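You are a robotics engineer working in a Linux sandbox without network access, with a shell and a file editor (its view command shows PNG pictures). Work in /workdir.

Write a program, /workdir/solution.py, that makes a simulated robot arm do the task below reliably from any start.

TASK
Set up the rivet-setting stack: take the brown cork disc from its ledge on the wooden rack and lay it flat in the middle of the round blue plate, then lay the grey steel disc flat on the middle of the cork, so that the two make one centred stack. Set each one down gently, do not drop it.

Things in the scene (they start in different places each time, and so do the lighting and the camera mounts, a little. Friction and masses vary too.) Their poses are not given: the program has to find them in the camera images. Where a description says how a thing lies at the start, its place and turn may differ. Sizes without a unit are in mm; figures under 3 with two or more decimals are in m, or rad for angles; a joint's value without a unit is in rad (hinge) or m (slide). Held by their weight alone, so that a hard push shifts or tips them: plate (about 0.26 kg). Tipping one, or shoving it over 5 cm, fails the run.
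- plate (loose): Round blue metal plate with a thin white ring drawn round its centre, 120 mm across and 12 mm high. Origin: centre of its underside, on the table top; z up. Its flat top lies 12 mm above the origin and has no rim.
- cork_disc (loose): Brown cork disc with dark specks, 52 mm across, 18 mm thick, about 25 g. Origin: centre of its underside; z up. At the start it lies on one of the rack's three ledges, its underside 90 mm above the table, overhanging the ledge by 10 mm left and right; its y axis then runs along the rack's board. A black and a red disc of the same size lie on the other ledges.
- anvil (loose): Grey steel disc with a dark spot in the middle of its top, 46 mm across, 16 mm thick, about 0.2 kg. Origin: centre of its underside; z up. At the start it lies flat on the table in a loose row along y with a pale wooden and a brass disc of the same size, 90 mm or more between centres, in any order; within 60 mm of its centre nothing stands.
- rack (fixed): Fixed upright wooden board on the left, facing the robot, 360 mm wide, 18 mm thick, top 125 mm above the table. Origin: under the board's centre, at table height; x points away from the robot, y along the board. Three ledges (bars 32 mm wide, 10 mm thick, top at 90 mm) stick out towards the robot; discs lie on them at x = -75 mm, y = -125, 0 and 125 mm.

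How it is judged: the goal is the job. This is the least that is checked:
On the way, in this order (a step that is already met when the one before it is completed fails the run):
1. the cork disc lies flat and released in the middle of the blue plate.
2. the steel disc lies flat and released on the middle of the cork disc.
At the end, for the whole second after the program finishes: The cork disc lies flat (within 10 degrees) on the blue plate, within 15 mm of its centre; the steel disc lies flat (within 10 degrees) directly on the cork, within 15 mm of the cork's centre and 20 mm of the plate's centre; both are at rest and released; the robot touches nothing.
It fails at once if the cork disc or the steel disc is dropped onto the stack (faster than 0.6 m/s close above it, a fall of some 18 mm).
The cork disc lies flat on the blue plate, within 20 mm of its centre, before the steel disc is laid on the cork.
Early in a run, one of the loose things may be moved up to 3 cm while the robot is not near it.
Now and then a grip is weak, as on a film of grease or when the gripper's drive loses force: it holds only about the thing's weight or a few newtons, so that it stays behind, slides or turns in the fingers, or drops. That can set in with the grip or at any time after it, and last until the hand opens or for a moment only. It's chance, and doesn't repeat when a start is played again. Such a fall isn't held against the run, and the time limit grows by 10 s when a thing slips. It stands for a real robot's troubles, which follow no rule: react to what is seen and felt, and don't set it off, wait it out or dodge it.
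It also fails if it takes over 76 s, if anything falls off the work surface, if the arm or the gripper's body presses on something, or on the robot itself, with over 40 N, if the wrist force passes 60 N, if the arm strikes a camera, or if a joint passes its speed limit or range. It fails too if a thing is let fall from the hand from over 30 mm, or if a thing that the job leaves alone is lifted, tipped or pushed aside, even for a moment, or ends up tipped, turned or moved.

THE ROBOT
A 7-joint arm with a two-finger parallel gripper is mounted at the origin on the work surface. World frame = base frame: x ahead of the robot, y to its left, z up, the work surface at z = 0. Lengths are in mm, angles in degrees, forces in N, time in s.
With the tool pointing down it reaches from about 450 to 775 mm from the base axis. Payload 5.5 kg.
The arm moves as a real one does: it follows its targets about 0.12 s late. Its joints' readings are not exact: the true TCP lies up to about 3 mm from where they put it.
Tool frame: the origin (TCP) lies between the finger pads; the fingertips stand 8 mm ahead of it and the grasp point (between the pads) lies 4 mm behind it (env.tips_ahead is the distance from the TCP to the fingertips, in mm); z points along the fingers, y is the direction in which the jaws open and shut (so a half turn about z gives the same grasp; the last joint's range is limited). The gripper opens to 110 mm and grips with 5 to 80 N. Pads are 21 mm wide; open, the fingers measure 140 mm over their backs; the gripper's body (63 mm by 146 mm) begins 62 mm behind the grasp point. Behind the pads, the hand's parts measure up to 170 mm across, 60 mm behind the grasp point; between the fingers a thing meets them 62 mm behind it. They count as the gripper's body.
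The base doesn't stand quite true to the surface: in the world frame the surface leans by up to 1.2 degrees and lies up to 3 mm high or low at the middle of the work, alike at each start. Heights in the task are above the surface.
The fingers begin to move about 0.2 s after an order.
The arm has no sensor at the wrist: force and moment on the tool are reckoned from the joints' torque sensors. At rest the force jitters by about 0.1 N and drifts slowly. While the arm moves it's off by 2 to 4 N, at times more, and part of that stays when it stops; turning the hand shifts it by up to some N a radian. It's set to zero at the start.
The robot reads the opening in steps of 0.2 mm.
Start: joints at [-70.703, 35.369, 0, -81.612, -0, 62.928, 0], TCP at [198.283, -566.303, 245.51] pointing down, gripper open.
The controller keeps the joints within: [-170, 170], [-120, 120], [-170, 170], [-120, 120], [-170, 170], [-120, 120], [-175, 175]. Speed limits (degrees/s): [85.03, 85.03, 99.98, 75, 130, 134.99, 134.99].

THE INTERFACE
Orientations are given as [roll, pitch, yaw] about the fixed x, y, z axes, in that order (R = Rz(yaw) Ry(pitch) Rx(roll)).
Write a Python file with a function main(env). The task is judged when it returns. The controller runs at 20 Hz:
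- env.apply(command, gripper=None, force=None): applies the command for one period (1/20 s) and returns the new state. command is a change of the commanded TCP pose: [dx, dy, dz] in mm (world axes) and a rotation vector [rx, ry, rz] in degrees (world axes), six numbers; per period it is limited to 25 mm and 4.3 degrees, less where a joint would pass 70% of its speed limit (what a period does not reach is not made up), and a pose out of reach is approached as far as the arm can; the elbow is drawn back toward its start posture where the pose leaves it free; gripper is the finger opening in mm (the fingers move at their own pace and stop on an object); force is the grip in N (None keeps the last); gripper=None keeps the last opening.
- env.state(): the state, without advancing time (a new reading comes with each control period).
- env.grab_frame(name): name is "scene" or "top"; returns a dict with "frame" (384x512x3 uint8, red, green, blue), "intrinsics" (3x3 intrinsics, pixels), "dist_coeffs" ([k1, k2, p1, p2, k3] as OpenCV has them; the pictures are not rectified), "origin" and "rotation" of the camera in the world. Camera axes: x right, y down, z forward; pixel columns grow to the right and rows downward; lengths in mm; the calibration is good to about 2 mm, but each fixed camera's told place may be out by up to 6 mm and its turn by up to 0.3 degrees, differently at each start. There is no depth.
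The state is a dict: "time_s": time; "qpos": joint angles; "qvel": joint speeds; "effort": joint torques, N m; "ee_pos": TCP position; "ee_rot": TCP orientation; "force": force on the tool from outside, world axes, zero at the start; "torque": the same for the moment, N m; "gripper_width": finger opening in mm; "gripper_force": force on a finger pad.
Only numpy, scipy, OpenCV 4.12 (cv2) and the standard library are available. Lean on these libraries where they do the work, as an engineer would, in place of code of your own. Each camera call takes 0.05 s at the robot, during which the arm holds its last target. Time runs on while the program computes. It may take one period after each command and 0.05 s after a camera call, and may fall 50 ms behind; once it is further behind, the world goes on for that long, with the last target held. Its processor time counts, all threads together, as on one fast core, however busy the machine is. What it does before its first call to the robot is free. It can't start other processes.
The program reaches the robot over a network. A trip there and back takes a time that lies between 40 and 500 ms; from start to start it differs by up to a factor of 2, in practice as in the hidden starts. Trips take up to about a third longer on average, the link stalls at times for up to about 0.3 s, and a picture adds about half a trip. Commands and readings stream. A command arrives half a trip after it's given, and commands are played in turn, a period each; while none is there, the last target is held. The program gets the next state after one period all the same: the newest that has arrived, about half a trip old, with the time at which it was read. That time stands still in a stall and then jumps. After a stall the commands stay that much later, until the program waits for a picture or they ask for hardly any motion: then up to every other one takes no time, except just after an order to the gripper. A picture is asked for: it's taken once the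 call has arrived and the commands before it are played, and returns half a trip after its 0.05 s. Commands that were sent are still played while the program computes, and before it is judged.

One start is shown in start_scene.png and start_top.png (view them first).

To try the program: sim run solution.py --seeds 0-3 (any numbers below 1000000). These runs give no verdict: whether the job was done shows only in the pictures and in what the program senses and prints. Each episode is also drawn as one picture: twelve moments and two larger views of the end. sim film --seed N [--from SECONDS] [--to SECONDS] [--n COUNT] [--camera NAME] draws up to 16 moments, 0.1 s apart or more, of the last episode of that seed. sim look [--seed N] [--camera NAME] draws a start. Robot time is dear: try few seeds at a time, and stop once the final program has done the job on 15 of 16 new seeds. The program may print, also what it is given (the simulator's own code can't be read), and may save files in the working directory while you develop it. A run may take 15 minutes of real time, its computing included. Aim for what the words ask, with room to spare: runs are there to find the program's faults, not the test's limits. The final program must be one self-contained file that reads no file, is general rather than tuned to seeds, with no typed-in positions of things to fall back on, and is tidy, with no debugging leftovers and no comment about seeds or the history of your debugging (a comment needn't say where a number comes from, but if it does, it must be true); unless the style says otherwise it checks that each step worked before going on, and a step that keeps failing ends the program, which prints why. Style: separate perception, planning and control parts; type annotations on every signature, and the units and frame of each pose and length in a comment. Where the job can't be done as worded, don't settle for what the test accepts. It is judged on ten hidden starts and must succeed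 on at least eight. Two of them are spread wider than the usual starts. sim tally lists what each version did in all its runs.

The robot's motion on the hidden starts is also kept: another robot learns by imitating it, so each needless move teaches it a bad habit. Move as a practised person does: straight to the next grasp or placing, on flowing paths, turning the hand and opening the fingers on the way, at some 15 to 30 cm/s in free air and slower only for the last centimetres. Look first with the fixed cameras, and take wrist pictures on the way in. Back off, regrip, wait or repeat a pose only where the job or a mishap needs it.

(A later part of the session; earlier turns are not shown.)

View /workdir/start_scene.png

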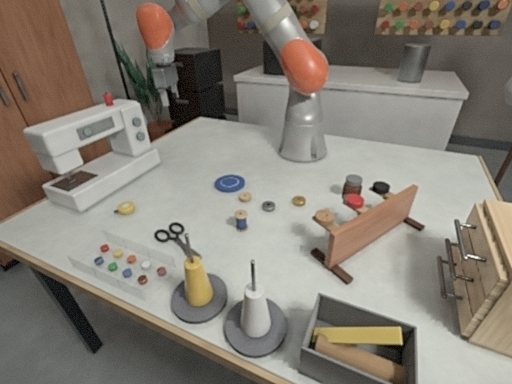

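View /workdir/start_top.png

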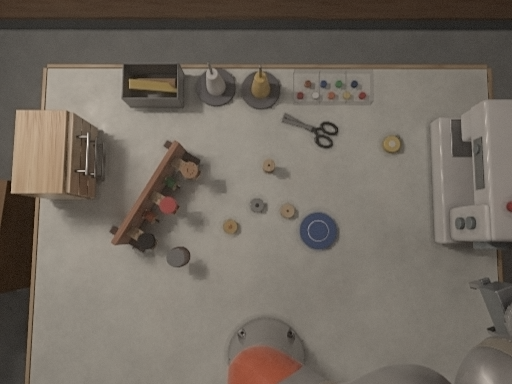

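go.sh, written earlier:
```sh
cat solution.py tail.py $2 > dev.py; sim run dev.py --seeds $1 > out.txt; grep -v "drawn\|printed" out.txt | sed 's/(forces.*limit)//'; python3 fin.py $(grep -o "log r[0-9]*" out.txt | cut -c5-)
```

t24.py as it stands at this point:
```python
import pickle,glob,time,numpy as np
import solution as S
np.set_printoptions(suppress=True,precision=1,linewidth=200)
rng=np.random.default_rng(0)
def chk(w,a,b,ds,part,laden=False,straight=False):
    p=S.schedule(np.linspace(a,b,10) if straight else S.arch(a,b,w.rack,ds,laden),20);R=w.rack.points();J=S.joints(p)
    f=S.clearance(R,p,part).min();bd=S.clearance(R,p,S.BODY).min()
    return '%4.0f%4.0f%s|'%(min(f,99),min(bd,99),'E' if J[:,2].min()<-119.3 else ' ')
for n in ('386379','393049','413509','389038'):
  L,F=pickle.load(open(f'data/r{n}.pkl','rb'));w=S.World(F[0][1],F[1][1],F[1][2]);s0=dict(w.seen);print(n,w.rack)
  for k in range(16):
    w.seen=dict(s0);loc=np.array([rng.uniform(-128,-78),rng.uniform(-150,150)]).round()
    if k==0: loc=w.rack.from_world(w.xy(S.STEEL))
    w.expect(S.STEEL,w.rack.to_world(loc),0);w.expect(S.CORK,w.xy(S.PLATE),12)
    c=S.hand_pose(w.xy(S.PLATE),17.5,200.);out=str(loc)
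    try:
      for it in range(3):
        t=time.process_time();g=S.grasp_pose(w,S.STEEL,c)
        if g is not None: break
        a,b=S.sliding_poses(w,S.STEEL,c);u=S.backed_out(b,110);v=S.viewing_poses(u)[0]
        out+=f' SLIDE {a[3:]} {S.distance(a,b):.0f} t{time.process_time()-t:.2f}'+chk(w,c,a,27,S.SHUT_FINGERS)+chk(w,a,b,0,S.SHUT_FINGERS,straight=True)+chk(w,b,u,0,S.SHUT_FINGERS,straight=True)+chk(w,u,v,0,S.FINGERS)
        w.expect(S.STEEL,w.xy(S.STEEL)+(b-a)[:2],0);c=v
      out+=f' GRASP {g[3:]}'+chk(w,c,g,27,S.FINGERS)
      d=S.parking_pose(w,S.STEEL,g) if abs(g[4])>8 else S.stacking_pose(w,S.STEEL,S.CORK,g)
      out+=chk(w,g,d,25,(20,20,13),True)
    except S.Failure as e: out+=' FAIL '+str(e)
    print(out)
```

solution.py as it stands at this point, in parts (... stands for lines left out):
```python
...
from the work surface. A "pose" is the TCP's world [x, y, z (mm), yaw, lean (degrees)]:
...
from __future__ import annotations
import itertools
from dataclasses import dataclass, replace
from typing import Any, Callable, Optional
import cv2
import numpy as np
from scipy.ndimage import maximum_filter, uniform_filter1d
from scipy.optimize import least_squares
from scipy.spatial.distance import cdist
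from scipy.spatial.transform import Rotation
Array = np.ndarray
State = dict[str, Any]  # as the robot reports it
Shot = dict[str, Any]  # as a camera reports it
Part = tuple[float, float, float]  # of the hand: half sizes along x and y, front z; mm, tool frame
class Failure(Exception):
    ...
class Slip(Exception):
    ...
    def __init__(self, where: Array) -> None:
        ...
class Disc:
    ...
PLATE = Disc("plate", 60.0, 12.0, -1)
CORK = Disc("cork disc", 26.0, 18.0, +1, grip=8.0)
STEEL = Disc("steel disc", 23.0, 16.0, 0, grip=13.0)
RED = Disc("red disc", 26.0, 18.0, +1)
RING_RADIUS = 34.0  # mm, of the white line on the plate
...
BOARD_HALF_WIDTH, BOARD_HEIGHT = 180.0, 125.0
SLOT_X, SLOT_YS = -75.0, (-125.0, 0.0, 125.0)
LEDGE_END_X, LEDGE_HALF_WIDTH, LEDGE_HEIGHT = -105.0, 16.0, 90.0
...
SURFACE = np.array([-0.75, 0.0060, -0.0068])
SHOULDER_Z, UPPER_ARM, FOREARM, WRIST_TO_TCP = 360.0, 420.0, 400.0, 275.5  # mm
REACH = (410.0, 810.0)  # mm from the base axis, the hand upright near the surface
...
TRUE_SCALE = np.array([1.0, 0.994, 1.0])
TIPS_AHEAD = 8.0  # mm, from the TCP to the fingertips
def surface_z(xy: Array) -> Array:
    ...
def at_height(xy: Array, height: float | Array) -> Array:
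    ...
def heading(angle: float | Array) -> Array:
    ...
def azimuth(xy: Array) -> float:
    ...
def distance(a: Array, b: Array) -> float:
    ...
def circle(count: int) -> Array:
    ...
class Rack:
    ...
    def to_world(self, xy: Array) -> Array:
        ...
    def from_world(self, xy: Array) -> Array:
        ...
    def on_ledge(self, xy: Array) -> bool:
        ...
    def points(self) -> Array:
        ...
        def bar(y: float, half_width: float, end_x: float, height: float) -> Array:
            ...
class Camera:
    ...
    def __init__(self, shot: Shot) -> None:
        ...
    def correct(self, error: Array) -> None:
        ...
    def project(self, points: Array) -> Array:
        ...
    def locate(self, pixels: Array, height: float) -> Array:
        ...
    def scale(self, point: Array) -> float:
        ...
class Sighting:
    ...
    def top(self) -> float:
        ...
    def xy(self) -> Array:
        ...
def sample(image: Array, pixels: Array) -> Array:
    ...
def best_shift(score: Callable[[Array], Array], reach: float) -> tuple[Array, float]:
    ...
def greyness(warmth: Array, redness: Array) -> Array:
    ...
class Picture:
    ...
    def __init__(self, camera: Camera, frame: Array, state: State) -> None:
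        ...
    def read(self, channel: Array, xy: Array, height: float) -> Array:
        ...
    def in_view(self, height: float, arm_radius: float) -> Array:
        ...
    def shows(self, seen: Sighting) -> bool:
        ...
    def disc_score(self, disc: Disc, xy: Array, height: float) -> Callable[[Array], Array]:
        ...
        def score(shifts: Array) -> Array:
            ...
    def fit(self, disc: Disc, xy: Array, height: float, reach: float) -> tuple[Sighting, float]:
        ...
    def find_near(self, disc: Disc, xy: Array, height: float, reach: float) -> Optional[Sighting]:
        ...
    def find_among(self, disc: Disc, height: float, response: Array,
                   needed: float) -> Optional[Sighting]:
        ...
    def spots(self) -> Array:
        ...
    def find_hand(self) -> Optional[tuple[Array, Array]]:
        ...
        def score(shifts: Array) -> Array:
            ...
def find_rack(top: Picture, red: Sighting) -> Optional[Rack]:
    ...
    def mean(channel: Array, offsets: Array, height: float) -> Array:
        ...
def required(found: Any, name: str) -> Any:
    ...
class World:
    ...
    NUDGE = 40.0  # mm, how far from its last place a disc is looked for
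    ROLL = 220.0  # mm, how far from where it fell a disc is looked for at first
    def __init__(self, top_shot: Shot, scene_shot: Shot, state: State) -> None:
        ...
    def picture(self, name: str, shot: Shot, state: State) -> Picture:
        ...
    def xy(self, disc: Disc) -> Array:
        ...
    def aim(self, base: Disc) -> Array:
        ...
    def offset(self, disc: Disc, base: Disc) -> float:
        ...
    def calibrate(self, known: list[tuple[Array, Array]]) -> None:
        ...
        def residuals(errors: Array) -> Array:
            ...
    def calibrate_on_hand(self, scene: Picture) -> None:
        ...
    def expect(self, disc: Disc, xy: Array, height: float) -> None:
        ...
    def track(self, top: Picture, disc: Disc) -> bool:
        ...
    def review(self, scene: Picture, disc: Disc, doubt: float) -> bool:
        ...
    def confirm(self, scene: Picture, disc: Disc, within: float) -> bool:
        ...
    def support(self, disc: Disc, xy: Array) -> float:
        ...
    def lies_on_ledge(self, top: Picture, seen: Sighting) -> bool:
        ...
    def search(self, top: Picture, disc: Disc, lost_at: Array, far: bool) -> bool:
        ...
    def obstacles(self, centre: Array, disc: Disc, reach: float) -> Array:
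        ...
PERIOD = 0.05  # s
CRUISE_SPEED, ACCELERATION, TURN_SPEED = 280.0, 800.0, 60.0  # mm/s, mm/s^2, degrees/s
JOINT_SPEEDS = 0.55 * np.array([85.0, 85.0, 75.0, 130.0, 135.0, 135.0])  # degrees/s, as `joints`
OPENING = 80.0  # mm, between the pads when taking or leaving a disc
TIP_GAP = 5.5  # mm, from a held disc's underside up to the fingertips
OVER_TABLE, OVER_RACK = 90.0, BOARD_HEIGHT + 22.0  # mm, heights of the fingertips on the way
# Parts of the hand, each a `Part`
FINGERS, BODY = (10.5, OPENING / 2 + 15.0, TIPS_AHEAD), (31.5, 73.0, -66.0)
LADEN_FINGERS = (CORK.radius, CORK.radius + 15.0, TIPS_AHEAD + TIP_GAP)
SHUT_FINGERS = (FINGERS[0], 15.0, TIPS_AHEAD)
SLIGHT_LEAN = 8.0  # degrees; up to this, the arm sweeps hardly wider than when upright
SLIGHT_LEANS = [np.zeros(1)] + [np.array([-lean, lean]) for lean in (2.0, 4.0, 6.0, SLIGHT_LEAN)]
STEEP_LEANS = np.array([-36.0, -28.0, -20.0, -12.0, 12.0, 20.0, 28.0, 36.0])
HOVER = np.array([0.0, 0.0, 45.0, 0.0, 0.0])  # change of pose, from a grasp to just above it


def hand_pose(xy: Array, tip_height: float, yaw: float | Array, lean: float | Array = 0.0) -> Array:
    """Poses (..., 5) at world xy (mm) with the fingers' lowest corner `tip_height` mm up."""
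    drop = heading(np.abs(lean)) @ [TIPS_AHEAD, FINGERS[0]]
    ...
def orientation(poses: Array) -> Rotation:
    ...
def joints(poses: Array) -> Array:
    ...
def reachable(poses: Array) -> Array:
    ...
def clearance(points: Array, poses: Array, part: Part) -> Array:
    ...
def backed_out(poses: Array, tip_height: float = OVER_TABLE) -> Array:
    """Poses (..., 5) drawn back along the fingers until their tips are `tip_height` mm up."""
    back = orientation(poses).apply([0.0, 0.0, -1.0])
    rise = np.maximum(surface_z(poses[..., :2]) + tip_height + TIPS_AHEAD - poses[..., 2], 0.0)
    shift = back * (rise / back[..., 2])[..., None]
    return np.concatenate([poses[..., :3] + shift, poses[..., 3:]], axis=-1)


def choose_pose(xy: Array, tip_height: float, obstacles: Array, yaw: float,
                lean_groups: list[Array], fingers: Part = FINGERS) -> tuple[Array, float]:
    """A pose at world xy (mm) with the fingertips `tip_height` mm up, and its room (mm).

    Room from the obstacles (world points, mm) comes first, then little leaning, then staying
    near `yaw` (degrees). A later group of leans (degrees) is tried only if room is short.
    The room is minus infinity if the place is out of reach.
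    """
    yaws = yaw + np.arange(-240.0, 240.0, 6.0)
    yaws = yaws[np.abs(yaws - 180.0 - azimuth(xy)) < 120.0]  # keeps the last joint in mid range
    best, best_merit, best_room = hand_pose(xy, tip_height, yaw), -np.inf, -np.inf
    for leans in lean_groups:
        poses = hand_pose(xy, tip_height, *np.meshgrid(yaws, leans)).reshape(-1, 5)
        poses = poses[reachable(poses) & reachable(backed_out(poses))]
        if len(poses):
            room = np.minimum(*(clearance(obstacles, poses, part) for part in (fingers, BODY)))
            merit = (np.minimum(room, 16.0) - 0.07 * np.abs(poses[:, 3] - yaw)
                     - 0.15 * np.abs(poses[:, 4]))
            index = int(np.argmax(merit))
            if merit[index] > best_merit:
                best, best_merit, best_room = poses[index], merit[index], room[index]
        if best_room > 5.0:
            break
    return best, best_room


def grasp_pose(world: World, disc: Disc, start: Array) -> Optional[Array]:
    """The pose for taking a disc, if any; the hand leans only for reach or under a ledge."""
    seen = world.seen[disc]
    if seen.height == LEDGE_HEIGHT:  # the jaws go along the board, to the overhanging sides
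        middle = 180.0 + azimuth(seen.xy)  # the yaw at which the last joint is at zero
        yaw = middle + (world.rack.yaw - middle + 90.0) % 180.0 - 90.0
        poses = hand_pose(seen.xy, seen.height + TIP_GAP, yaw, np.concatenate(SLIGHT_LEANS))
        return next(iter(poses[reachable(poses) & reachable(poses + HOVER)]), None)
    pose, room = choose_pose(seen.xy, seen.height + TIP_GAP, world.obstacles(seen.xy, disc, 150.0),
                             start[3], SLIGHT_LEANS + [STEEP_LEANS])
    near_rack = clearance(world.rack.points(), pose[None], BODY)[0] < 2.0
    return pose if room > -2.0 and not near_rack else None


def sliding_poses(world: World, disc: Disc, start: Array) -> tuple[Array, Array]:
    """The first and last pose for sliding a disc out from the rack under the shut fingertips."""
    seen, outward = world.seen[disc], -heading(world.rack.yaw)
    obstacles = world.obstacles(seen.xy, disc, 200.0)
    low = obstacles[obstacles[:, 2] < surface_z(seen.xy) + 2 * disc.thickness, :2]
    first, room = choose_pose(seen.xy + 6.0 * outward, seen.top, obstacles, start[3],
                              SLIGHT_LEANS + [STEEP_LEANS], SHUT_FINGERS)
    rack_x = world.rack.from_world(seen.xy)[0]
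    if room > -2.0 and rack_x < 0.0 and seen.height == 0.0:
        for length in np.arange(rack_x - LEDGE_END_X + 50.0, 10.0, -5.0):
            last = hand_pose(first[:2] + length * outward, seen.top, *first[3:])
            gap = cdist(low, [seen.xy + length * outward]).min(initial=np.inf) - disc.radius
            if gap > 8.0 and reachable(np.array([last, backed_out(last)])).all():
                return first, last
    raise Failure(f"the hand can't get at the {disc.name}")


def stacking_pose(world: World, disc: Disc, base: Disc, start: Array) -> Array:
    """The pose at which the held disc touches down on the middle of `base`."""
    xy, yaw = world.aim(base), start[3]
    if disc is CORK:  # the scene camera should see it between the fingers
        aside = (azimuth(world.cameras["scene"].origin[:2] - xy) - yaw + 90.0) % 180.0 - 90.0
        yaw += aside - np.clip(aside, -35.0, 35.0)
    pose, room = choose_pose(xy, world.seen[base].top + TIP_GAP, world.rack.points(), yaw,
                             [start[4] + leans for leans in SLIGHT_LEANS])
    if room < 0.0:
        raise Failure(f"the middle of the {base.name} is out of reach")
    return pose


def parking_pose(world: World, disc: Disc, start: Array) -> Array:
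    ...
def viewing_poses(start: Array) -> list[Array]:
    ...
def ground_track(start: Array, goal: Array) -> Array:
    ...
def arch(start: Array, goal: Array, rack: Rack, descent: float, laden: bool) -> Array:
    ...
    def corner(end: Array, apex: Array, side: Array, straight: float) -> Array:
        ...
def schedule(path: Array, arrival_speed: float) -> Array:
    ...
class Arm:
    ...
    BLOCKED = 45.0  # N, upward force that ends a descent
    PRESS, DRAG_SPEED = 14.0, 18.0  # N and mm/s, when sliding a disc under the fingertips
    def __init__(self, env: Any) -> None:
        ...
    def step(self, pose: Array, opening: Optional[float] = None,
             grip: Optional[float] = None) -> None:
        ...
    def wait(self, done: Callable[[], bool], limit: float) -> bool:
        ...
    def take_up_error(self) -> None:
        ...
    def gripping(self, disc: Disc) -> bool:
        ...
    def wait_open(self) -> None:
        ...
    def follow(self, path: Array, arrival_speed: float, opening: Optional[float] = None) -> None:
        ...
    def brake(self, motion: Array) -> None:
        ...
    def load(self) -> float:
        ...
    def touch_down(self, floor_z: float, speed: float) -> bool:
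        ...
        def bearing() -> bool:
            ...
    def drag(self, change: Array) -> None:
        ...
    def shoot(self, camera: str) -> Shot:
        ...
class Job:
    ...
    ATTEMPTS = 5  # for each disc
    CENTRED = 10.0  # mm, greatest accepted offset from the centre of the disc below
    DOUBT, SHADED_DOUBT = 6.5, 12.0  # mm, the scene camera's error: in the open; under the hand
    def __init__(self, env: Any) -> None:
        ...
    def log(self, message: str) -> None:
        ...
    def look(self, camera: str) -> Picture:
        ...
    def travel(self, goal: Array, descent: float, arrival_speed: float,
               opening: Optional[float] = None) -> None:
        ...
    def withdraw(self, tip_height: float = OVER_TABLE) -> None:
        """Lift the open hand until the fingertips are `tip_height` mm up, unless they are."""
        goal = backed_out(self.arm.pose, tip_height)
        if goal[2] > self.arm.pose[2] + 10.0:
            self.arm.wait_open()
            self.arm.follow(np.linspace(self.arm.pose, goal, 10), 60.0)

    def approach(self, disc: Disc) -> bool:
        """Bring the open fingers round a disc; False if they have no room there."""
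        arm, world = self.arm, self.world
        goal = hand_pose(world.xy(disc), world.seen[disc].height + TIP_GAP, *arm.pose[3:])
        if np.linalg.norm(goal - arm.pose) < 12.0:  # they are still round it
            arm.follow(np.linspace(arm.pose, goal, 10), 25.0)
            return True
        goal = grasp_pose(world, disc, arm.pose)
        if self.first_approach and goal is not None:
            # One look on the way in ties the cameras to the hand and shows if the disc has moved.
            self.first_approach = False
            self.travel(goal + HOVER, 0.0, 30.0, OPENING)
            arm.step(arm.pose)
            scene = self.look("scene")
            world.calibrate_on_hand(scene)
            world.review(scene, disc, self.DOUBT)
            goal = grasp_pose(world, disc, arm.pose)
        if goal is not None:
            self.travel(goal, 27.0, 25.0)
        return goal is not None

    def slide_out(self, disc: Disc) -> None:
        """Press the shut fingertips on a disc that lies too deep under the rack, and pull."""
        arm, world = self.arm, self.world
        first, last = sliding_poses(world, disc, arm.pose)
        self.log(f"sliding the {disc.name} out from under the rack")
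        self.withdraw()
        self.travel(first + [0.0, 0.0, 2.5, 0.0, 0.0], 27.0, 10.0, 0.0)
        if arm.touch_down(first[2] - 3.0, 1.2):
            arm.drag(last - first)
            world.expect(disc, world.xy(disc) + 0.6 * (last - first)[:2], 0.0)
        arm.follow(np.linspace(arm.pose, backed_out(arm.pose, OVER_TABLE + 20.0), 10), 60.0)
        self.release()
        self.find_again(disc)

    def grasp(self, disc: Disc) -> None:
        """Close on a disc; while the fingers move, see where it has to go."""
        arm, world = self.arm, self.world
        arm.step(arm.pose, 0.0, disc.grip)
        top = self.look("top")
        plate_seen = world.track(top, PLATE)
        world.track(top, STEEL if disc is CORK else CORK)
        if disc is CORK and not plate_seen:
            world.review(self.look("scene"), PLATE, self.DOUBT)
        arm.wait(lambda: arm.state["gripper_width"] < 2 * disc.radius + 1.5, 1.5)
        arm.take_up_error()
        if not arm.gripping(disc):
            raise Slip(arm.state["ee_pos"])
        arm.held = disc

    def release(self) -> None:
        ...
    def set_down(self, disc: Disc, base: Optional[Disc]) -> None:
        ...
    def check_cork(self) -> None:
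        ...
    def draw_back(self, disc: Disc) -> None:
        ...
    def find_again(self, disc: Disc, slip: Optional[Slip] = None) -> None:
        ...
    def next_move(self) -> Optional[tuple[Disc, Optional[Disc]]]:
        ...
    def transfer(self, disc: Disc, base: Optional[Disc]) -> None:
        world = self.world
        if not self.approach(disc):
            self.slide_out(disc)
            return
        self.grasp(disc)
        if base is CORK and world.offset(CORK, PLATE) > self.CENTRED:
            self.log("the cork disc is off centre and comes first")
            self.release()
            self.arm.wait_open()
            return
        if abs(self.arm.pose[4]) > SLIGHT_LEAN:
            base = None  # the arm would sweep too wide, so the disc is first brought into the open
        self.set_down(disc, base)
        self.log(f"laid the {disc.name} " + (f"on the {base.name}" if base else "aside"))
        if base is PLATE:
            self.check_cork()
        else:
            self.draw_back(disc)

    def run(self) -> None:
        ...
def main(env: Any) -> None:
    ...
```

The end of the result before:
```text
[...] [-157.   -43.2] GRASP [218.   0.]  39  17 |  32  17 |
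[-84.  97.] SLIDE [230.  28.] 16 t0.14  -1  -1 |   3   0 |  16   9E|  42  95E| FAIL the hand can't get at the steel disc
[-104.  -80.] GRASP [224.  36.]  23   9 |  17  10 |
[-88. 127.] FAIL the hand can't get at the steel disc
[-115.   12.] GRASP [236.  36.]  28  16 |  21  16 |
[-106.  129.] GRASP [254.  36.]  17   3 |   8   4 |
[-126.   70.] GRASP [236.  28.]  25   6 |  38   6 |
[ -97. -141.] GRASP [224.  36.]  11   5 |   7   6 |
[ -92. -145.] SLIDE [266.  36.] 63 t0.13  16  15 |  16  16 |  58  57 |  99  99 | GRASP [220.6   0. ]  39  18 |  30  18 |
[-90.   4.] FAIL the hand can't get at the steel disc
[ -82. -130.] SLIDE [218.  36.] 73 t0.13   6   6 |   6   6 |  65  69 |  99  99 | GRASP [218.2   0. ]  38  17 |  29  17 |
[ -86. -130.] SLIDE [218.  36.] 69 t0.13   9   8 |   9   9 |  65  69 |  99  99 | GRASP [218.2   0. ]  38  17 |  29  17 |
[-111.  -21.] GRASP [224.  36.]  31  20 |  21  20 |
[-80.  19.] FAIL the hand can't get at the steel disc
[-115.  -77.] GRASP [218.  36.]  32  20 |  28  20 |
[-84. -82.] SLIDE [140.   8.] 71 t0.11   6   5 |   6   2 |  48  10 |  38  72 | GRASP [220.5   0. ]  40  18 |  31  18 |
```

```bash
cd /workdir && sh go.sh 204; python3 - <<'E'
import pickle,numpy as np
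np.set_printoptions(suppress=True,precision=1,linewidth=200)
L,F=pickle.load(open('/workdir/data/r386379.pkl','rb'))
for l in L[::3]:
    if 10<l[3]['time_s']<20: print(round(l[3]['time_s'],2),l[4][:3],l[3]['ee_pos'],l[3]['force'],l[3]['gripper_width'])
E
```

```text
seed 204: ran (39.8 s, 0.17 s of it while the program computed)
  peaks : {'wrist_N': 19.66, 'joint_speed': 0.54}
         rack 28 pairs 3 [ 576.3 -363.5] [598.2  42. ] [549.4 107.2]
         hand [-6.2 -1. ]
         4.0 scn cork disc ok [-2.7 -1.1] 0.57
         5.0 top plate ok [  1.2 -20.3] 1.25
         touch True at [-0.2] cmd -1.0 F 6.2 pose [ 571.3 -385.2   29.8  207.6    0. ]
      7.9 s  laid the cork disc on the plate
         8.3 top steel disc ok [-0.6  0.6] 1.22
         8.5 scn plate ok [ 0.5 -1.4] 0.51
         8.5 scn cork disc ok [2.  1.7] 0.65
      8.5 s  sliding the steel disc out from under the rack
         touch True at [-1.3] cmd -1.8 F 5.0 pose [536.9 103.9  27.  285.6  12. ]
         20.0 top plate ok [-0.7  0. ] 1.09
         search steel disc False [506.3  87.9] 0.0 1.09
         23.0 top plate ok [ 0. -0.] 1.09
         23.0 top steel disc ok [-23.3 -12.3] 1.09
         search steel disc True [483.   75.6] 0.0 1.09
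         25.4 top plate ok [ 0. -0.] 1.09
         25.4 top cork disc ok [-3.2 -2.5] 0.9
     26.1 s  the steel disc slipped from the fingers
         27.2 top plate ok [ 0. -0.] 1.1
         search steel disc False [483.   75.6] 0.0 1.1
         27.4 scn steel disc NO [-1.4  6.6] 0.45
         29.3 top plate ok [ 0. -0.] 1.12
         29.3 top steel disc ok [-1.3  7.1] 1.09
         search steel disc True [481.8  82.7] 0.0 1.09
         31.8 top plate ok [ 0. -0.] 1.09
         31.8 top cork disc ok [ 0. -0.] 0.9
         touch True at [-0.1] cmd -1.0 F 11.0 pose [ 571.3 -385.2   47.8  205.3   -0. ]
     35.0 s  laid the steel disc on the cork disc
         36.3 scn steel disc ok [ 2.8 -0.3] 0.7
     36.3 s  the stack stands
         cork-plate [-2.6 -2.4]
         log r386379
1 run
r386379 ring-plate [-0.7  0.7] steel-ring [ 2.5 -2.7] 3.7 1.14
10.1 [ 577.3 -204.2  121.4] [ 577.8 -252.5  116.7] [ 0.1 -1.8  1.3] 0.484
10.25 [ 575.9 -162.5  125.4] [ 577.7 -210.7  120.7] [ 1.6 -0.8  0.2] 0.484
10.32 [ 573.3 -120.7  129.4] [ 577.2 -192.1  122.5] [ 0.2 -1.5  0.8] 0.484
10.55 [569.5 -79.5 135.8] [ 574.7 -138.1  127.7] [0.6 1.4 0.5] 0.484
10.7 [564.6 -39.2 146.8] [ 573.2 -120.2  129.6] [ 2.2 -3.7  0.3] 0.484
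10.85 [558.4   1.3 155.6] [569.7 -81.1 135.9] [ 2.3 -1.3  0.1] 0.484
11.01 [551.1  39.9 153.1] [564.7 -38.6 146.8] [ 0.9 -2.1  0.8] 0.484
11.16 [543.8  74.8 132.7] [558.6   1.6 154.9] [1. 0. 2.] 0.484
11.31 [539.5  94.1  97.9] [551.4  40.3 151.5] [-0.   0.7  3.3] 0.484
11.46 [538.   99.8  65.3] [544.4  73.9 130.9] [-0.2  1.4  1.4] 0.484
11.61 [537.3 102.2  44.4] [540.   92.9  97.5] [-0.5  1.6  0.4] 0.484
11.76 [537.  103.3  35.1] [538.2  99.5  65.9] [ 0.  -1.3 -1. ] 0.484
11.9 [536.9 103.8  31.2] [537.3 102.   46.1] [ 1.8  0.3 -0.2] 0.484
12.03 [536.9 103.9  30.3] [537.  103.2  36.6] [ 0.4 -0.6  0.4] 0.484
12.2 [536.9 103.9  30.3] [536.9 103.8  31.5] [ 0.7 -0.1  0.9] 0.484
12.36 [536.9 103.9  30.3] [536.8 103.9  30.4] [ 1.1 -0.2  1.7] 0.484
12.51 [536.9 103.9  30.2] [536.9 103.9  30.3] [ 1.  -0.2  1.8] 0.484
12.66 [536.9 103.9  30. ] [536.9 103.9  30.3] [ 1.2 -0.3  1.7] 0.484
12.81 [536.9 103.9  29.8] [536.9 103.9  30.1] [ 0.9 -0.2  1.7] 0.484
12.96 [536.9 103.9  29.6] [536.9 103.9  30. ] [ 0.8 -0.5  1.6] 0.484
13.11 [536.9 103.9  29.4] [536.9 103.9  29.8] [ 0.8 -0.4  2.1] 0.484
13.25 [536.9 103.9  29.3] [536.9 103.9  29.6] [ 0.6 -0.8  1.9] 0.484
13.41 [536.9 103.9  29.1] [536.9 103.9  29.4] [ 0.7 -0.5  1.7] 0.484
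13.56 [536.9 103.9  28.9] [536.9 103.9  29.2] [ 0.8 -0.7  1.5] 0.484
13.71 [536.9 103.9  28.7] [536.9 103.9  29.1] [ 0.9 -0.3  1.6] 0.484
13.86 [536.9 103.9  28.5] [536.9 103.9  28.9] [ 0.6 -0.5  2. ] 0.484
14.0 [536.9 103.9  28.4] [536.9 103.9  28.7] [ 0.4 -0.2  1.7] 0.484
14.16 [536.9 103.9  28.2] [536.9 103.9  28.5] [ 0.3 -0.2  1.8] 0.484
14.31 [536.9 103.9  28. ] [536.9 103.9  28.4] [ 0.5 -0.1  1.7] 0.484
14.46 [536.9 103.9  27.8] [536.9 103.9  28.2] [ 0.6 -0.1  1.7] 0.484
14.61 [536.9 103.9  27.6] [536.9 103.9  28. ] [ 0.5 -0.1  1.5] 0.484
14.76 [536.9 103.9  27.5] [536.9 103.9  27.8] [0.3 0.  1.3] 0.484
14.91 [536.9 103.9  27.3] [536.9 103.9  27.6] [ 0.4 -0.1  1.2] 0.484
15.06 [536.9 103.9  27.1] [536.9 103.9  27.5] [-0.1 -0.1  3.9] 0.484
15.2 [536.1 103.5  27. ] [536.9 103.9  27.4] [-0.8 -0.2  7.1] 0.484
15.36 [533.7 102.2  26.9] [536.9 103.9  27.3] [-1.8 -0.9 11.4] 0.484
15.49 [531.3 101.   26.9] [536.5 103.7  27.3] [2.4 2.1 9.6] 0.484
15.66 [528.9  99.7  26.9] [534.1 102.4  27.2] [2.8 1.4 9.7] 0.484
15.8 [526.5  98.5  26.9] [531.8 101.2  27.2] [2.6 1.  9.5] 0.484
15.95 [524.1  97.2  26.9] [529.4  99.9  27.2] [ 3.1 -0.1  8.4] 0.484
16.11 [521.7  96.   26.9] [526.9  98.6  27.2] [4.8 0.  8.9] 0.484
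16.26 [519.3  94.7  26.8] [524.5  97.4  27.2] [ 3.3  0.2 10.1] 0.484
16.4 [516.9  93.5  26.8] [522.3  96.2  27.2] [ 3.7  0.9 10.1] 0.484
16.56 [514.5  92.2  26.8] [519.8  94.9  27.2] [ 2.5  1.4 10.3] 0.484
16.7 [512.1  91.   26.8] [517.5  93.7  27.2] [ 2.   1.6 11.2] 0.484
16.85 [509.7  89.7  26.8] [515.1  92.4  27.1] [ 2.4  0.4 10.8] 0.484
17.01 [507.3  88.5  26.8] [512.6  91.1  27.1] [ 2.9  0.5 11.2] 0.484
17.16 [504.9  87.2  26.8] [510.2  89.9  27.1] [ 2.9  2.1 11.5] 0.484
17.31 [502.5  86.   26.7] [507.8  88.6  27.1] [ 3.9  2.5 11.9] 0.484
17.45 [500.1  84.7  26.7] [505.6  87.4  27.1] [ 3.6  2.6 12.1] 0.484
17.59 [497.7  83.4  26.7] [503.3  86.2  27.1] [ 4.1  0.9 11.9] 0.484
17.75 [495.4  82.2  26.7] [500.8  84.9  27.1] [ 3.8  1.8 11.4] 0.484
17.9 [493.   80.9  26.7] [498.4  83.7  27.1] [ 2.7  1.2 11.3] 0.484
17.91 [490.6  79.7  26.7] [498.2  83.6  27.1] [ 3.1  1.4 11.2] 0.484
18.2 [488.2  78.4  26.7] [493.6  81.2  27. ] [ 3.1  0.2 12. ] 0.484
18.36 [485.8  77.2  26.7] [491.6  80.1  27. ] [ 3.8  0.8 12.1] 0.484
18.49 [483.4  75.9  26.7] [489.5  79.   27. ] [ 3.7  0.3 12. ] 0.484
18.66 [481.   74.7  26.6] [486.8  77.6  27. ] [ 4.5  0.5 12.2] 0.484
18.8 [478.6  73.4  26.6] [484.6  76.4  27. ] [ 4.6  1.4 12.5] 0.484
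18.95 [477.   72.5  27.3] [482.2  75.2  27. ] [ 4.2  0.9 13. ] 0.484
19.11 [477.7  70.1  39. ] [479.7  73.9  27. ] [ 4.   0.7 14.2] 0.484
19.25 [479.4  64.1  68.1] [477.7  72.7  27.4] [ 2.4 -0.4  0.9] 0.484
19.41 [481.3  57.3 101.3] [477.4  70.6  36.5] [-0.8  1.1 -2.6] 0.484
19.55 [482.2  53.9 117.9] [478.9  65.8  60.1] [ 0.9  1.1 -1.5] 0.484
```

```bash
cd /workdir && cat ed.py - > e1.py <<'E'
between("def choose_pose","def grasp_pose",'''def choose_pose(xy: Array, tip_height: float, obstacles: Array, yaw: float,
                lean_groups: list[Array], slide: Optional[Array] = None) -> tuple[Array, float]:
    """A pose at world xy (mm) with the fingertips `tip_height` mm up, and its room (mm).

    Room from the obstacles (world points, mm) comes first, then little leaning, then staying
    near `yaw` (degrees). A later group of leans (degrees) is tried only if room is short.
    With `slide`, a change of pose that is to follow, the fingers are shut; else they are open.
    The room is minus infinity if the place is out of reach.
    """
    parts = (FINGERS if slide is None else SHUT_FINGERS, BODY)
    yaws = yaw + np.arange(-240.0, 240.0, 6.0)
    yaws = yaws[np.abs(yaws - 180.0 - azimuth(xy)) < 120.0]  # keeps the last joint in mid range
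    best, best_merit, best_room = hand_pose(xy, tip_height, yaw), -np.inf, -np.inf
    for leans in lean_groups:
        poses = hand_pose(xy, tip_height, *np.meshgrid(yaws, leans)).reshape(-1, 5)
        ends = poses if slide is None else poses + slide
        fits = reachable(poses) & reachable(backed_out(ends))
        if fits.any():
            poses, ends = poses[fits], ends[fits]
            room = np.minimum(*(clearance(obstacles, poses, part) for part in parts))
            if slide is not None:
                room = np.minimum(room, clearance(obstacles, (poses + ends) / 2, BODY))
            merit = (np.minimum(room, 16.0) - 0.07 * np.abs(poses[:, 3] - yaw)
                     - 0.15 * np.abs(poses[:, 4]))
            index = int(np.argmax(merit))
            if merit[index] > best_merit:
                best, best_merit, best_room = poses[index], merit[index], room[index]
        if best_room > 5.0:
            break
    return best, best_room


''')
between("def sliding_poses","def stacking_pose",'''def sliding_move(world: World, disc: Disc, start: Array) -> tuple[Array, Array]:
    """A pose with the shut fingertips on a disc, and the change that slides it from the rack."""
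    seen, outward = world.seen[disc], -heading(world.rack.yaw)
    obstacles = world.obstacles(seen.xy, disc, 200.0)
    low = obstacles[obstacles[:, 2] < surface_z(seen.xy) + 2 * disc.thickness, :2]
    depth = world.rack.from_world(seen.xy)[0] - LEDGE_END_X  # mm, in from the ledges' ends
    lengths = np.arange(depth + 50.0, 10.0, -15.0)  # mm
    for length in lengths if depth < -LEDGE_END_X and seen.height == 0.0 else ():
        shift = length * outward
        if cdist(low, [seen.xy + shift]).min(initial=np.inf) > disc.radius + 8.0:
            slide = np.r_[shift, shift @ SURFACE[1:], 0.0, 0.0]
            pose, room = choose_pose(seen.xy + 6.0 * outward, seen.top, obstacles, start[3],
                                     SLIGHT_LEANS + [STEEP_LEANS], slide)
            if room > 1.0:
                return pose, slide
    raise Failure(f"the hand can't get at the {disc.name}")


''')
rep("pose[None], BODY)[0] < 2.0","pose[None], BODY)[0] < 1.0")
between("        first, last = sliding_poses","        arm.follow(np.linspace(arm.pose, backed_out",'''        contact, slide = sliding_move(world, disc, arm.pose)
        self.log(f"sliding the {disc.name} out from under the rack")
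        self.withdraw()
        self.travel(contact + [0.0, 0.0, 1.5, 0.0, 0.0], 27.0, 10.0, 0.0)
        if arm.touch_down(contact[2] - 3.0, 1.5):
            arm.drag(slide)
            # Somewhat short of the goal, so that the search takes in a disc that lagged behind
            world.expect(disc, world.xy(disc) + 0.6 * slide[:2], 0.0)
''')
rep("backed_out(arm.pose, OVER_TABLE + 20.0)","backed_out(arm.pose)")
open('solution.py','w').write(s)
E
python3 e1.py; awk 'length>100' solution.py
sed -i 's/a,b=S.sliding_poses(w,S.STEEL,c);u=S.backed_out(b,110)/a,b=S.sliding_move(w,S.STEEL,c);b=a+b;u=S.backed_out(b)/' t24.py; python3 t24.py; python3 t3.py 2>&1 | tail -20
```

```text
386379 Rack(origin=array([605.5, 187.3]), yaw=np.float64(27.607220931881194), cork_y=-125.0)
[-86.9 -45. ] SLIDE [110. -12.] 68 t0.22   8   6 |   9   6 |  51   9 |  27  65 | GRASP [204.8   0. ]  37  15 |  31  15 |
[-126. -145.] GRASP [212.  28.]  38  24 |  28  25 |
[-87. 124.] SLIDE [152.  36.] 23 t0.38  -9   0 |   3   2 |  14  12 |  31  87 | SLIDE [141.7  36. ] 45 t0.13   2   6 |  11   7 |  50  24 |  33  96 | GRASP [202.8   0. ]  38  17 |  28  17 |
[-98.  69.] SLIDE [116.  -4.] 57 t0.16  17   5 |  18   4 |  53   7 |  35  54 | GRASP [207.3   0. ]  39  18 |  36  18 |
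[-101.  131.] GRASP [128.  36.]   3   3 |   8   3 |
[ -87. -149.] SLIDE [242.  36.] 68 t0.21  14  13 |  15  14 |  62  65 |  88  99 | GRASP [208.8   0. ]  40  19 |  30  19 |
[ -85. -140.] GRASP [116. -28.]   2   2 |  -6   2 |
[-92. -97.] SLIDE [116.  20.] 63 t0.22  11   8 |  16   8 |  45  11 |  24  43 | GRASP [173.7   0. ]  38  17 |  27  17 |
[-85.  12.] FAIL the hand can't get at the steel disc
[-113.  -23.] GRASP [236.  28.]  18   6 |  10   6 |
[-127. -113.] GRASP [224.  28.]  27  16 |  25  17 |
[-94.  44.] SLIDE [128.   8.] 46 t0.31   8   1 |  16  -1 |  38   2 |  27  52 | GRASP [206.3   4. ]  30   7 |  19   7 |
[-97. -35.] SLIDE [290.  20.] 58 t0.22  18   7 |  20   8 |  50   8 |  32  59 | GRASP [204.7   0. ]  37  16 |  29  16 |
[-78. 144.] SLIDE [146.  36.] 77 t0.13   4  11 |   4  11 |  54  44 |  35  98 | GRASP [187.2   0. ]  28  16 |  26  16 |
[-94.  45.] SLIDE [116.  12.] 61 t0.18  13   3 |  13   2 |  50   5 |  31  49 | GRASP [206.9   0. ]  40  18 |  31  18 |
[-94. -33.] SLIDE [110. -20.] 61 t0.21  16   5 |  17   6 |  49  10 |  30  59 | GRASP [204.9   0. ]  37  16 |  29  16 |
393049 Rack(origin=array([573.3, 234.9]), yaw=np.float64(38.5123754982569), cork_y=0.0)
[-144.8  -10. ] GRASP [218.   0.]  29   8 |  20   8 |
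[-102.  -57.] SLIDE [128.   0.] 53 t0.09  21  10 |  22  10 |  51  10 |  31  57 | GRASP [130.6   0. ]  28   7 |  37   7 |
[-104.  117.] SLIDE [284.  28.] 51 t0.14   0   1 |  10   3 |  48  20 |  41  59 | GRASP [212.4   0. ]  33  16 |  28  16 |
[-81. -43.] SLIDE [128.  -6.] 74 t0.26   5   5 |   5   5 |  47   6 |  24  53 | GRASP [107.2   0. ]  29   9 |  29   9 |
[-99. -53.] SLIDE [128.   0.] 56 t0.10  18   6 |  19   6 |  49   6 |  27  58 | GRASP [125.   0.]  28   9 |  34   9 |
[-98. -49.] SLIDE [128.  -4.] 57 t0.13  17   7 |  18   7 |  49   8 |  28  54 | GRASP [118.9   0. ]  29   9 |  32   9 |
[-108.  117.] SLIDE [284.  28.] 47 t0.13   2   3 |  11   4 |  48  20 |  41  59 | GRASP [212.4   0. ]  33  16 |  28  16 |
[-117.   37.] SLIDE [128.  12.] 38 t0.19  16   8 |  21   8 |  46   8 |  24  50 | GRASP [178.9   0. ]  28  14 |  29  14 |
[-124.  100.] GRASP [248.  12.]  19   4 |   9   4 |
[-89. -78.] SLIDE [134.  12.] 36 t0.24   9   7 |  10   8 |  34  10 |  25  64 | GRASP [221.5  20. ]  28  10 |  23  10 |
[ -84. -132.] GRASP [128. -36.]  10   2 |  -4   2 |
[-111. -105.] GRASP [230.  36.]  16  12 |  18  12 |
[-105.   89.] SLIDE [122. -20.] 50 t0.15  20   8 |  27   8 |  50   8 |  24  59 | GRASP [216.2   0. ]  37  16 |  29  16 |
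[-116. -134.] GRASP [230.  36.]  22  23 |  19  23 |
[-108.  -90.] GRASP [224.  28.]  17   1 |  10   2 |
[-123.   24.] GRASP [176.  12.]  10   2 |   7   2 |
413509 Rack(origin=array([536.5, 232.4]), yaw=np.float64(25.774778445432997), cork_y=125.0)
[-149.4   52.3] GRASP [206.   0.]  29  13 |  20  13 |
[-118.  133.] GRASP [116.  36.]   8   5 |  10   6 |
[-110. -118.] GRASP [248.  36.]  -1   2 |   7   2 |
[-97. 128.] SLIDE [146.  36.] 58 t0.12  -1   9 |  10   9 |  52  33 |  32  96 | GRASP [196.1   0. ]  31  16 |  22  16 |
[-106.  136.] GRASP [116.  36.]   7   8 |  12   9 |
[-103.  -22.] FAIL the hand can't get at the steel disc
[-97. 149.] SLIDE [152.  36.] 58 t0.12  14  21 |  19  22 |  58  54 |  32  99 | GRASP [186.6   0. ]  33  18 |  20  18 |
[-81. -12.] FAIL the hand can't get at the steel disc
[-90.  -1.] FAIL the hand can't get at the steel disc
[-102.   86.] SLIDE [116. -12.] 53 t0.13  19   9 |  22   9 |  47  10 |  26  48 | GRASP [206.1   0. ]  35  18 |  29  18 |
[-107.   70.] SLIDE [116.   0.] 48 t0.07  24   7 |  27   7 |  50   7 |  28  58 | GRASP [206.   0.]  35  18 |  28  18 |
[-92. 130.] GRASP [116.  36.]   4   2 |   2   3 |
[-122.   69.] GRASP [122.   0.]   1   1 |  17   1 |
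[-82. 140.] SLIDE [140.  28.] 73 t0.12   0   8 |   7   8 |  49  28 |  35  99 | GRASP [190.   0.]  31  16 |  20  16 |
[-127.  109.] SLIDE [200.   2.] 28 t0.11  15   1 |  19   1 |  46  23 |  40  75 | GRASP [205.2   0. ]  34  18 |  24  18 |
[-79. 137.] GRASP [122.  36.]   1   1 |  -4   3 |
389038 Rack(origin=array([646.8, 264.9]), yaw=np.float64(41.18179844400744), cork_y=-125.0)
[-157.   -43.2] GRASP [218.   0.]  39  17 |  32  17 |
[-84.  97.] FAIL the hand can't get at the steel disc
[-104.  -80.] GRASP [224.  36.]  23   9 |  17  10 |
[-88. 127.] SLIDE [260.  36.] 52 t0.25  -8   4 |   4   5 |  44  36 |  46  81 | GRASP [217.8   2. ]  26   5 |  16   5 |
[-115.   12.] GRASP [236.  36.]  28  16 |  21  16 |
[-106.  129.] GRASP [254.  36.]  17   3 |   8   4 |
[-126.   70.] GRASP [236.  28.]  25   6 |  38   6 |
[ -97. -141.] GRASP [224.  36.]  11   5 |   7   6 |
[ -92. -145.] GRASP [236.  36.]   3   2 |   3   2 |
[-90.   4.] SLIDE [242.  36.] 65 t0.22   7   7 |   8   7 |  61  59 |  83  99 | GRASP [211.2   0. ]  37  16 |  27  16 |
[ -82. -130.] GRASP [128. -36.]   9   1 |   1   2 |
[ -86. -130.] GRASP [128. -36.]   9   1 |   1   2 |
[-111.  -21.] GRASP [224.  36.]  31  20 |  21  20 |
[-80.  19.] FAIL the hand can't get at the steel disc
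[-115.  -77.] GRASP [218.  36.]  32  20 |  28  20 |
[-84. -82.] SLIDE [134.   8.] 71 t0.13   5   6 |   5   6 |  48  10 |  26  52 | GRASP [220.3   0. ]  40  18 |  31  18 |
toSteel [ 610.5 -320.3   30.6  203.4    0. ] [517.9 130.7  19.  239.4  28. ] elbow -115.2 q6 23.5 q7 134.0 f 3.4 b 12.1 acc 1364 T 2.65
112 1 24 0.07769180900000006
```

```bash
cd /workdir && cat ed.py - > e1.py <<'E'
between("def grasp_pose","def stacking_pose",'''def grasp_pose(world: World, disc: Disc, start: Array) -> Array:
    """The pose for taking a disc; the hand leans only for reach or to get under a ledge."""
    seen = world.seen[disc]
    if seen.height == LEDGE_HEIGHT:  # the jaws go along the board, to the overhanging sides
        middle = 180.0 + azimuth(seen.xy)  # the yaw at which the last joint is at zero
        yaw = middle + (world.rack.yaw - middle + 90.0) % 180.0 - 90.0
        poses = hand_pose(seen.xy, seen.height + TIP_GAP, yaw, np.concatenate(SLIGHT_LEANS))
        for pose in poses[reachable(poses) & reachable(poses + HOVER)]:
            return pose
    else:
        pose, room = choose_pose(seen.xy, seen.height + TIP_GAP,
                                 world.obstacles(seen.xy, disc, 150.0), start[3], ALL_LEANS)
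        if room > -2.0:
            return pose
    raise Failure(f"the hand can't get at the {disc.name}")


def sliding_move(world: World, disc: Disc, start: Array) -> Optional[tuple[Array, Array]]:
    """A pose with the shut fingertips on a disc, and the change that slides it from the rack.

    None if the rack leaves room enough to grasp the disc, or too little even for this.
    """
    seen, outward = world.seen[disc], -heading(world.rack.yaw)
    x, y = world.rack.from_world(seen.xy)
    if seen.height > 0.0 or not LEDGE_END_X - 35.0 < x < 0.0 or abs(y) > BOARD_HALF_WIDTH:
        return None
    obstacles = world.obstacles(seen.xy, disc, 150.0)
    if choose_pose(seen.xy, TIP_GAP, obstacles, start[3], ALL_LEANS)[1] > 4.0:
        return None
    low = obstacles[obstacles[:, 2] < surface_z(seen.xy) + 2 * disc.thickness, :2]
    for length in np.arange(x - LEDGE_END_X + 50.0, 10.0, -15.0):
        shift = length * outward
        if cdist(low, [seen.xy + shift]).min(initial=np.inf) > disc.radius + 8.0:
            slide = np.r_[shift, shift @ SURFACE[1:], 0.0, 0.0]
            pose, room = choose_pose(seen.xy + 6.0 * outward, seen.top, obstacles, start[3],
                                     ALL_LEANS, slide)
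            if room > 2.0:
                return pose, slide
    return None


''')
rep('''        for pose in poses[reachable(poses) & reachable(poses + HOVER)]:
            return pose
''','''        fits = reachable(poses) & reachable(poses + HOVER)
        if fits.any():
            return poses[fits][0]
''')
rep("STEEP_LEANS = np.array([-36.0, -28.0, -20.0, -12.0, 12.0, 20.0, 28.0, 36.0])","ALL_LEANS = SLIGHT_LEANS + [np.array([-36.0, -28.0, -20.0, -12.0, 12.0, 20.0, 28.0, 36.0])]")
o=open('v_before_slide.py').read()
between("    def approach","    def slide_out",o[o.index("    def approach"):o.index("    def grasp(")])
rep('''    def slide_out(self, disc: Disc) -> None:
        """Press the shut fingertips on a disc that lies too deep under the rack, and pull."""
''','''    def slide_out(self, disc: Disc, contact: Array, slide: Array) -> None:
        """Press the shut fingertips on a disc at the pose `contact`, and move it by `slide`."""
''')
rep("        contact, slide = sliding_move(world, disc, arm.pose)\n","")
rep('''        if not self.approach(disc):
            self.slide_out(disc)
            return
''','''        if move := sliding_move(world, disc, self.arm.pose):
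            self.slide_out(disc, *move)
            return
        self.approach(disc)
''')
open('solution.py','w').write(s)
E
python3 e1.py; awk 'length>100' solution.py
python3 - <<'E'
s=open('t24.py').read()
s=s.replace("g=S.grasp_pose(w,S.STEEL,c)\n        if g is not None: break\n        a,b=S.sliding_move(w,S.STEEL,c)","m=S.sliding_move(w,S.STEEL,c)\n        if not m: break\n        a,b=m").replace("      out+=f' GRASP","      g=S.grasp_pose(w,S.STEEL,c);out+=f' GRASP")
open('t24.py','w').write(s)
E
python3 t24.py | cut -c1-150; python3 t3.py | tail; python3 -m pyflakes solution.py
```

```text
386379 Rack(origin=array([605.5, 187.3]), yaw=np.float64(27.607220931881194), cork_y=-125.0)
[-86.9 -45. ] SLIDE [110. -12.] 68 t0.16   8   6 |   9   6 |  51   9 |  27  65 | GRASP [204.8   0. ]  37  15 |  31  15 |
[-126. -145.] GRASP [212.  28.]  38  24 |  28  25 |
[-87. 124.] FAIL the hand can't get at the steel disc
[-98.  69.] SLIDE [116.  -4.] 57 t0.13  17   5 |  18   4 |  53   7 |  35  54 | GRASP [207.3   0. ]  39  18 |  36  18 |
[-101.  131.] SLIDE [140.  36.] 54 t0.12   0   8 |  13   9 |  50  27 |  34  97 | GRASP [197.7   0. ]  34  16 |  28  16 |
[ -87. -149.] SLIDE [242.  36.] 68 t0.13  14  13 |  15  14 |  62  65 |  88  99 | GRASP [208.8   0. ]  40  19 |  30  19 |
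[ -85. -140.] SLIDE [254.  36.] 70 t0.12  11  10 |  11  11 |  57  53 |  76  99 | GRASP [203.4   0. ]  37  16 |  29  16 |
[-92. -97.] SLIDE [116.  20.] 63 t0.16  11   8 |  16   8 |  45  11 |  24  43 | GRASP [173.7   0. ]  38  17 |  27  17 |
[-85.  12.] FAIL the hand can't get at the steel disc
[-113.  -23.] GRASP [236.  28.]  18   6 |  10   6 |
[-127. -113.] GRASP [224.  28.]  27  16 |  25  17 |
[-94.  44.] SLIDE [128.   8.] 46 t0.22   8   1 |  16  -1 |  38   2 |  27  52 | GRASP [206.3   4. ]  30   7 |  19   7 |
[-97. -35.] SLIDE [290.  20.] 58 t0.14  18   7 |  20   8 |  50   8 |  32  59 | GRASP [204.7   0. ]  37  16 |  29  16 |
[-78. 144.] SLIDE [146.  36.] 77 t0.10   4  11 |   4  11 |  54  44 |  35  98 | GRASP [187.2   0. ]  28  16 |  26  16 |
[-94.  45.] SLIDE [116.  12.] 61 t0.11  13   3 |  13   2 |  50   5 |  31  49 | GRASP [206.9   0. ]  40  18 |  31  18 |
[-94. -33.] SLIDE [110. -20.] 61 t0.14  16   5 |  17   6 |  49  10 |  30  59 | GRASP [204.9   0. ]  37  16 |  29  16 |
393049 Rack(origin=array([573.3, 234.9]), yaw=np.float64(38.5123754982569), cork_y=0.0)
[-144.8  -10. ] GRASP [218.   0.]  29   8 |  20   8 |
[-102.  -57.] SLIDE [128.   0.] 53 t0.09  21  10 |  22  10 |  51  10 |  31  57 | GRASP [130.6   0. ]  28   7 |  37   7 |
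[-104.  117.] SLIDE [284.  28.] 51 t0.12   0   1 |  10   3 |  48  20 |  41  59 | GRASP [212.4   0. ]  33  16 |  28  16 |
[-81. -43.] SLIDE [128.  -6.] 74 t0.19   5   5 |   5   5 |  47   6 |  24  53 | GRASP [107.2   0. ]  29   9 |  29   9 |
[-99. -53.] SLIDE [128.   0.] 56 t0.09  18   6 |  19   6 |  49   6 |  27  58 | GRASP [125.   0.]  28   9 |  34   9 |
[-98. -49.] SLIDE [128.  -4.] 57 t0.11  17   7 |  18   7 |  49   8 |  28  54 | GRASP [118.9   0. ]  29   9 |  32   9 |
[-108.  117.] SLIDE [284.  28.] 47 t0.11   2   3 |  11   4 |  48  20 |  41  59 | GRASP [212.4   0. ]  33  16 |  28  16 |
[-117.   37.] SLIDE [128.  12.] 38 t0.13  16   8 |  21   8 |  46   8 |  24  50 | GRASP [178.9   0. ]  28  14 |  29  14 |
[-124.  100.] GRASP [248.  12.]  19   4 |   9   4 |
[-89. -78.] SLIDE [134.  12.] 36 t0.19   9   7 |  10   8 |  34  10 |  25  64 | GRASP [221.5  20. ]  28  10 |  23  10 |
[ -84. -132.] SLIDE [230.  36.] 41 t0.15   6   7 |   7   7 |  39  39 |  61  99 | GRASP [217.3  28. ]  36  23 |  27  23 |
[-111. -105.] GRASP [230.  36.]  16  12 |  18  12 |
[-105.   89.] SLIDE [122. -20.] 50 t0.09  20   8 |  27   8 |  50   8 |  24  59 | GRASP [216.2   0. ]  37  16 |  29  16 |
[-116. -134.] GRASP [230.  36.]  22  23 |  19  23 |
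[-108.  -90.] SLIDE [218.  20.] 17 t0.15  17   9 |  17   9 |  32  22 |  40  80 | GRASP [235.5  36. ]  29  18 |  28  18 |
[-123.   24.] SLIDE [200.   6.] 32 t0.11  20   4 |  21   4 |  51  26 |  48  69 | GRASP [193.5   0. ]  36  17 |  29  17 |
413509 Rack(origin=array([536.5, 232.4]), yaw=np.float64(25.774778445432997), cork_y=125.0)
[-149.4   52.3] GRASP [206.   0.]  29  13 |  20  13 |
[-118.  133.] GRASP [116.  36.]   8   5 |  10   6 |
[-110. -118.] GRASP [248.  36.]  -1   2 |   7   2 |
[-97. 128.] SLIDE [146.  36.] 58 t0.11  -1   9 |  10   9 |  52  33 |  32  96 | GRASP [196.1   0. ]  31  16 |  22  16 |
[-106.  136.] GRASP [116.  36.]   7   8 |  12   9 |
[-103.  -22.] FAIL the hand can't get at the steel disc
[-97. 149.] SLIDE [152.  36.] 58 t0.10  14  21 |  19  22 |  58  54 |  32  99 | GRASP [186.6   0. ]  33  18 |  20  18 |
[-81. -12.] FAIL the hand can't get at the steel disc
[-90.  -1.] FAIL the hand can't get at the steel disc
[-102.   86.] SLIDE [116. -12.] 53 t0.11  19   9 |  22   9 |  47  10 |  26  48 | GRASP [206.1   0. ]  35  18 |  29  18 |
[-107.   70.] SLIDE [116.   0.] 48 t0.06  24   7 |  27   7 |  50   7 |  28  58 | GRASP [206.   0.]  35  18 |  28  18 |
[-92. 130.] SLIDE [146.  36.] 63 t0.11  -3   9 |   9   9 |  52  34 |  32  96 | GRASP [196.4   0. ]  31  16 |  22  16 |
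[-122.   69.] SLIDE [116.   0.] 33 t0.04  28   8 |  31   8 |  51   8 |  29  58 | GRASP [205.8   0. ]  35  18 |  28  18 |
[-82. 140.] SLIDE [140.  28.] 73 t0.11   0   8 |   7   8 |  49  28 |  35  99 | GRASP [190.   0.]  31  16 |  20  16 |
[-127.  109.] SLIDE [200.   4.] 13 t0.15  16   3 |  20   3 |  33  11 |  32  71 | GRASP [204.9   2. ]  23   5 |  13   6 |
[-79. 137.] SLIDE [128.  36.] 76 t0.11   3  10 |  10  12 |  48  24 |  38  94 | GRASP [191.2   0. ]  31  16 |  20  16 |
389038 Rack(origin=array([646.8, 264.9]), yaw=np.float64(41.18179844400744), cork_y=-125.0)
[-157.   -43.2] GRASP [218.   0.]  39  17 |  32  17 |
[-84.  97.] FAIL the hand can't get at the steel disc
[-104.  -80.] GRASP [224.  36.]  23   9 |  17  10 |
[-88. 127.] SLIDE [260.  36.] 52 t0.22  -8   4 |   4   5 |  44  36 |  46  81 | GRASP [217.8   2. ]  26   5 |  16   5 |
[-115.   12.] GRASP [236.  36.]  28  16 |  21  16 |
[-106.  129.] SLIDE [266.  36.] 49 t0.13   5  11 |  14  11 |  56  41 |  53  84 | GRASP [211.2   0. ]  37  16 |  27  16 |
[-126.   70.] GRASP [236.  28.]  25   6 |  38   6 |
[ -97. -141.] GRASP [224.  36.]  11   5 |   7   6 |
[ -92. -145.] SLIDE [266.  36.] 63 t0.13  16  15 |  16  16 |  58  57 |  80  99 | GRASP [66.  0.]  37  16 |  27  16 |
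[-90.   4.] SLIDE [242.  36.] 65 t0.17   7   7 |   8   7 |  61  59 |  83  99 | GRASP [211.2   0. ]  37  16 |  27  16 |
[ -82. -130.] SLIDE [218.  36.] 73 t0.13   6   6 |   6   6 |  65  69 |  93  99 | GRASP [219.   0.]  39  18 |  29  18 |
[ -86. -130.] SLIDE [218.  36.] 69 t0.13   9   8 |   9   9 |  65  69 |  93  99 | GRASP [219.   0.]  39  18 |  29  18 |
[-111.  -21.] GRASP [224.  36.]  31  20 |  21  20 |
[-80.  19.] FAIL the hand can't get at the steel disc
[-115.  -77.] GRASP [218.  36.]  32  20 |  28  20 |
[-84. -82.] SLIDE [134.   8.] 71 t0.11   5   6 |   5   6 |  48  10 |  26  52 | GRASP [220.3   0. ]  40  18 |  31  18 |
toSteel [ 610.5 -320.3   30.6  203.4    0. ] [517.9 130.7  19.  239.4  28. ] elbow -115.2 q6 23.5 q7 134.0 f 3.4 b 12.1 acc 1364 T 2.65
112 1 24 0.08865602000000017
```

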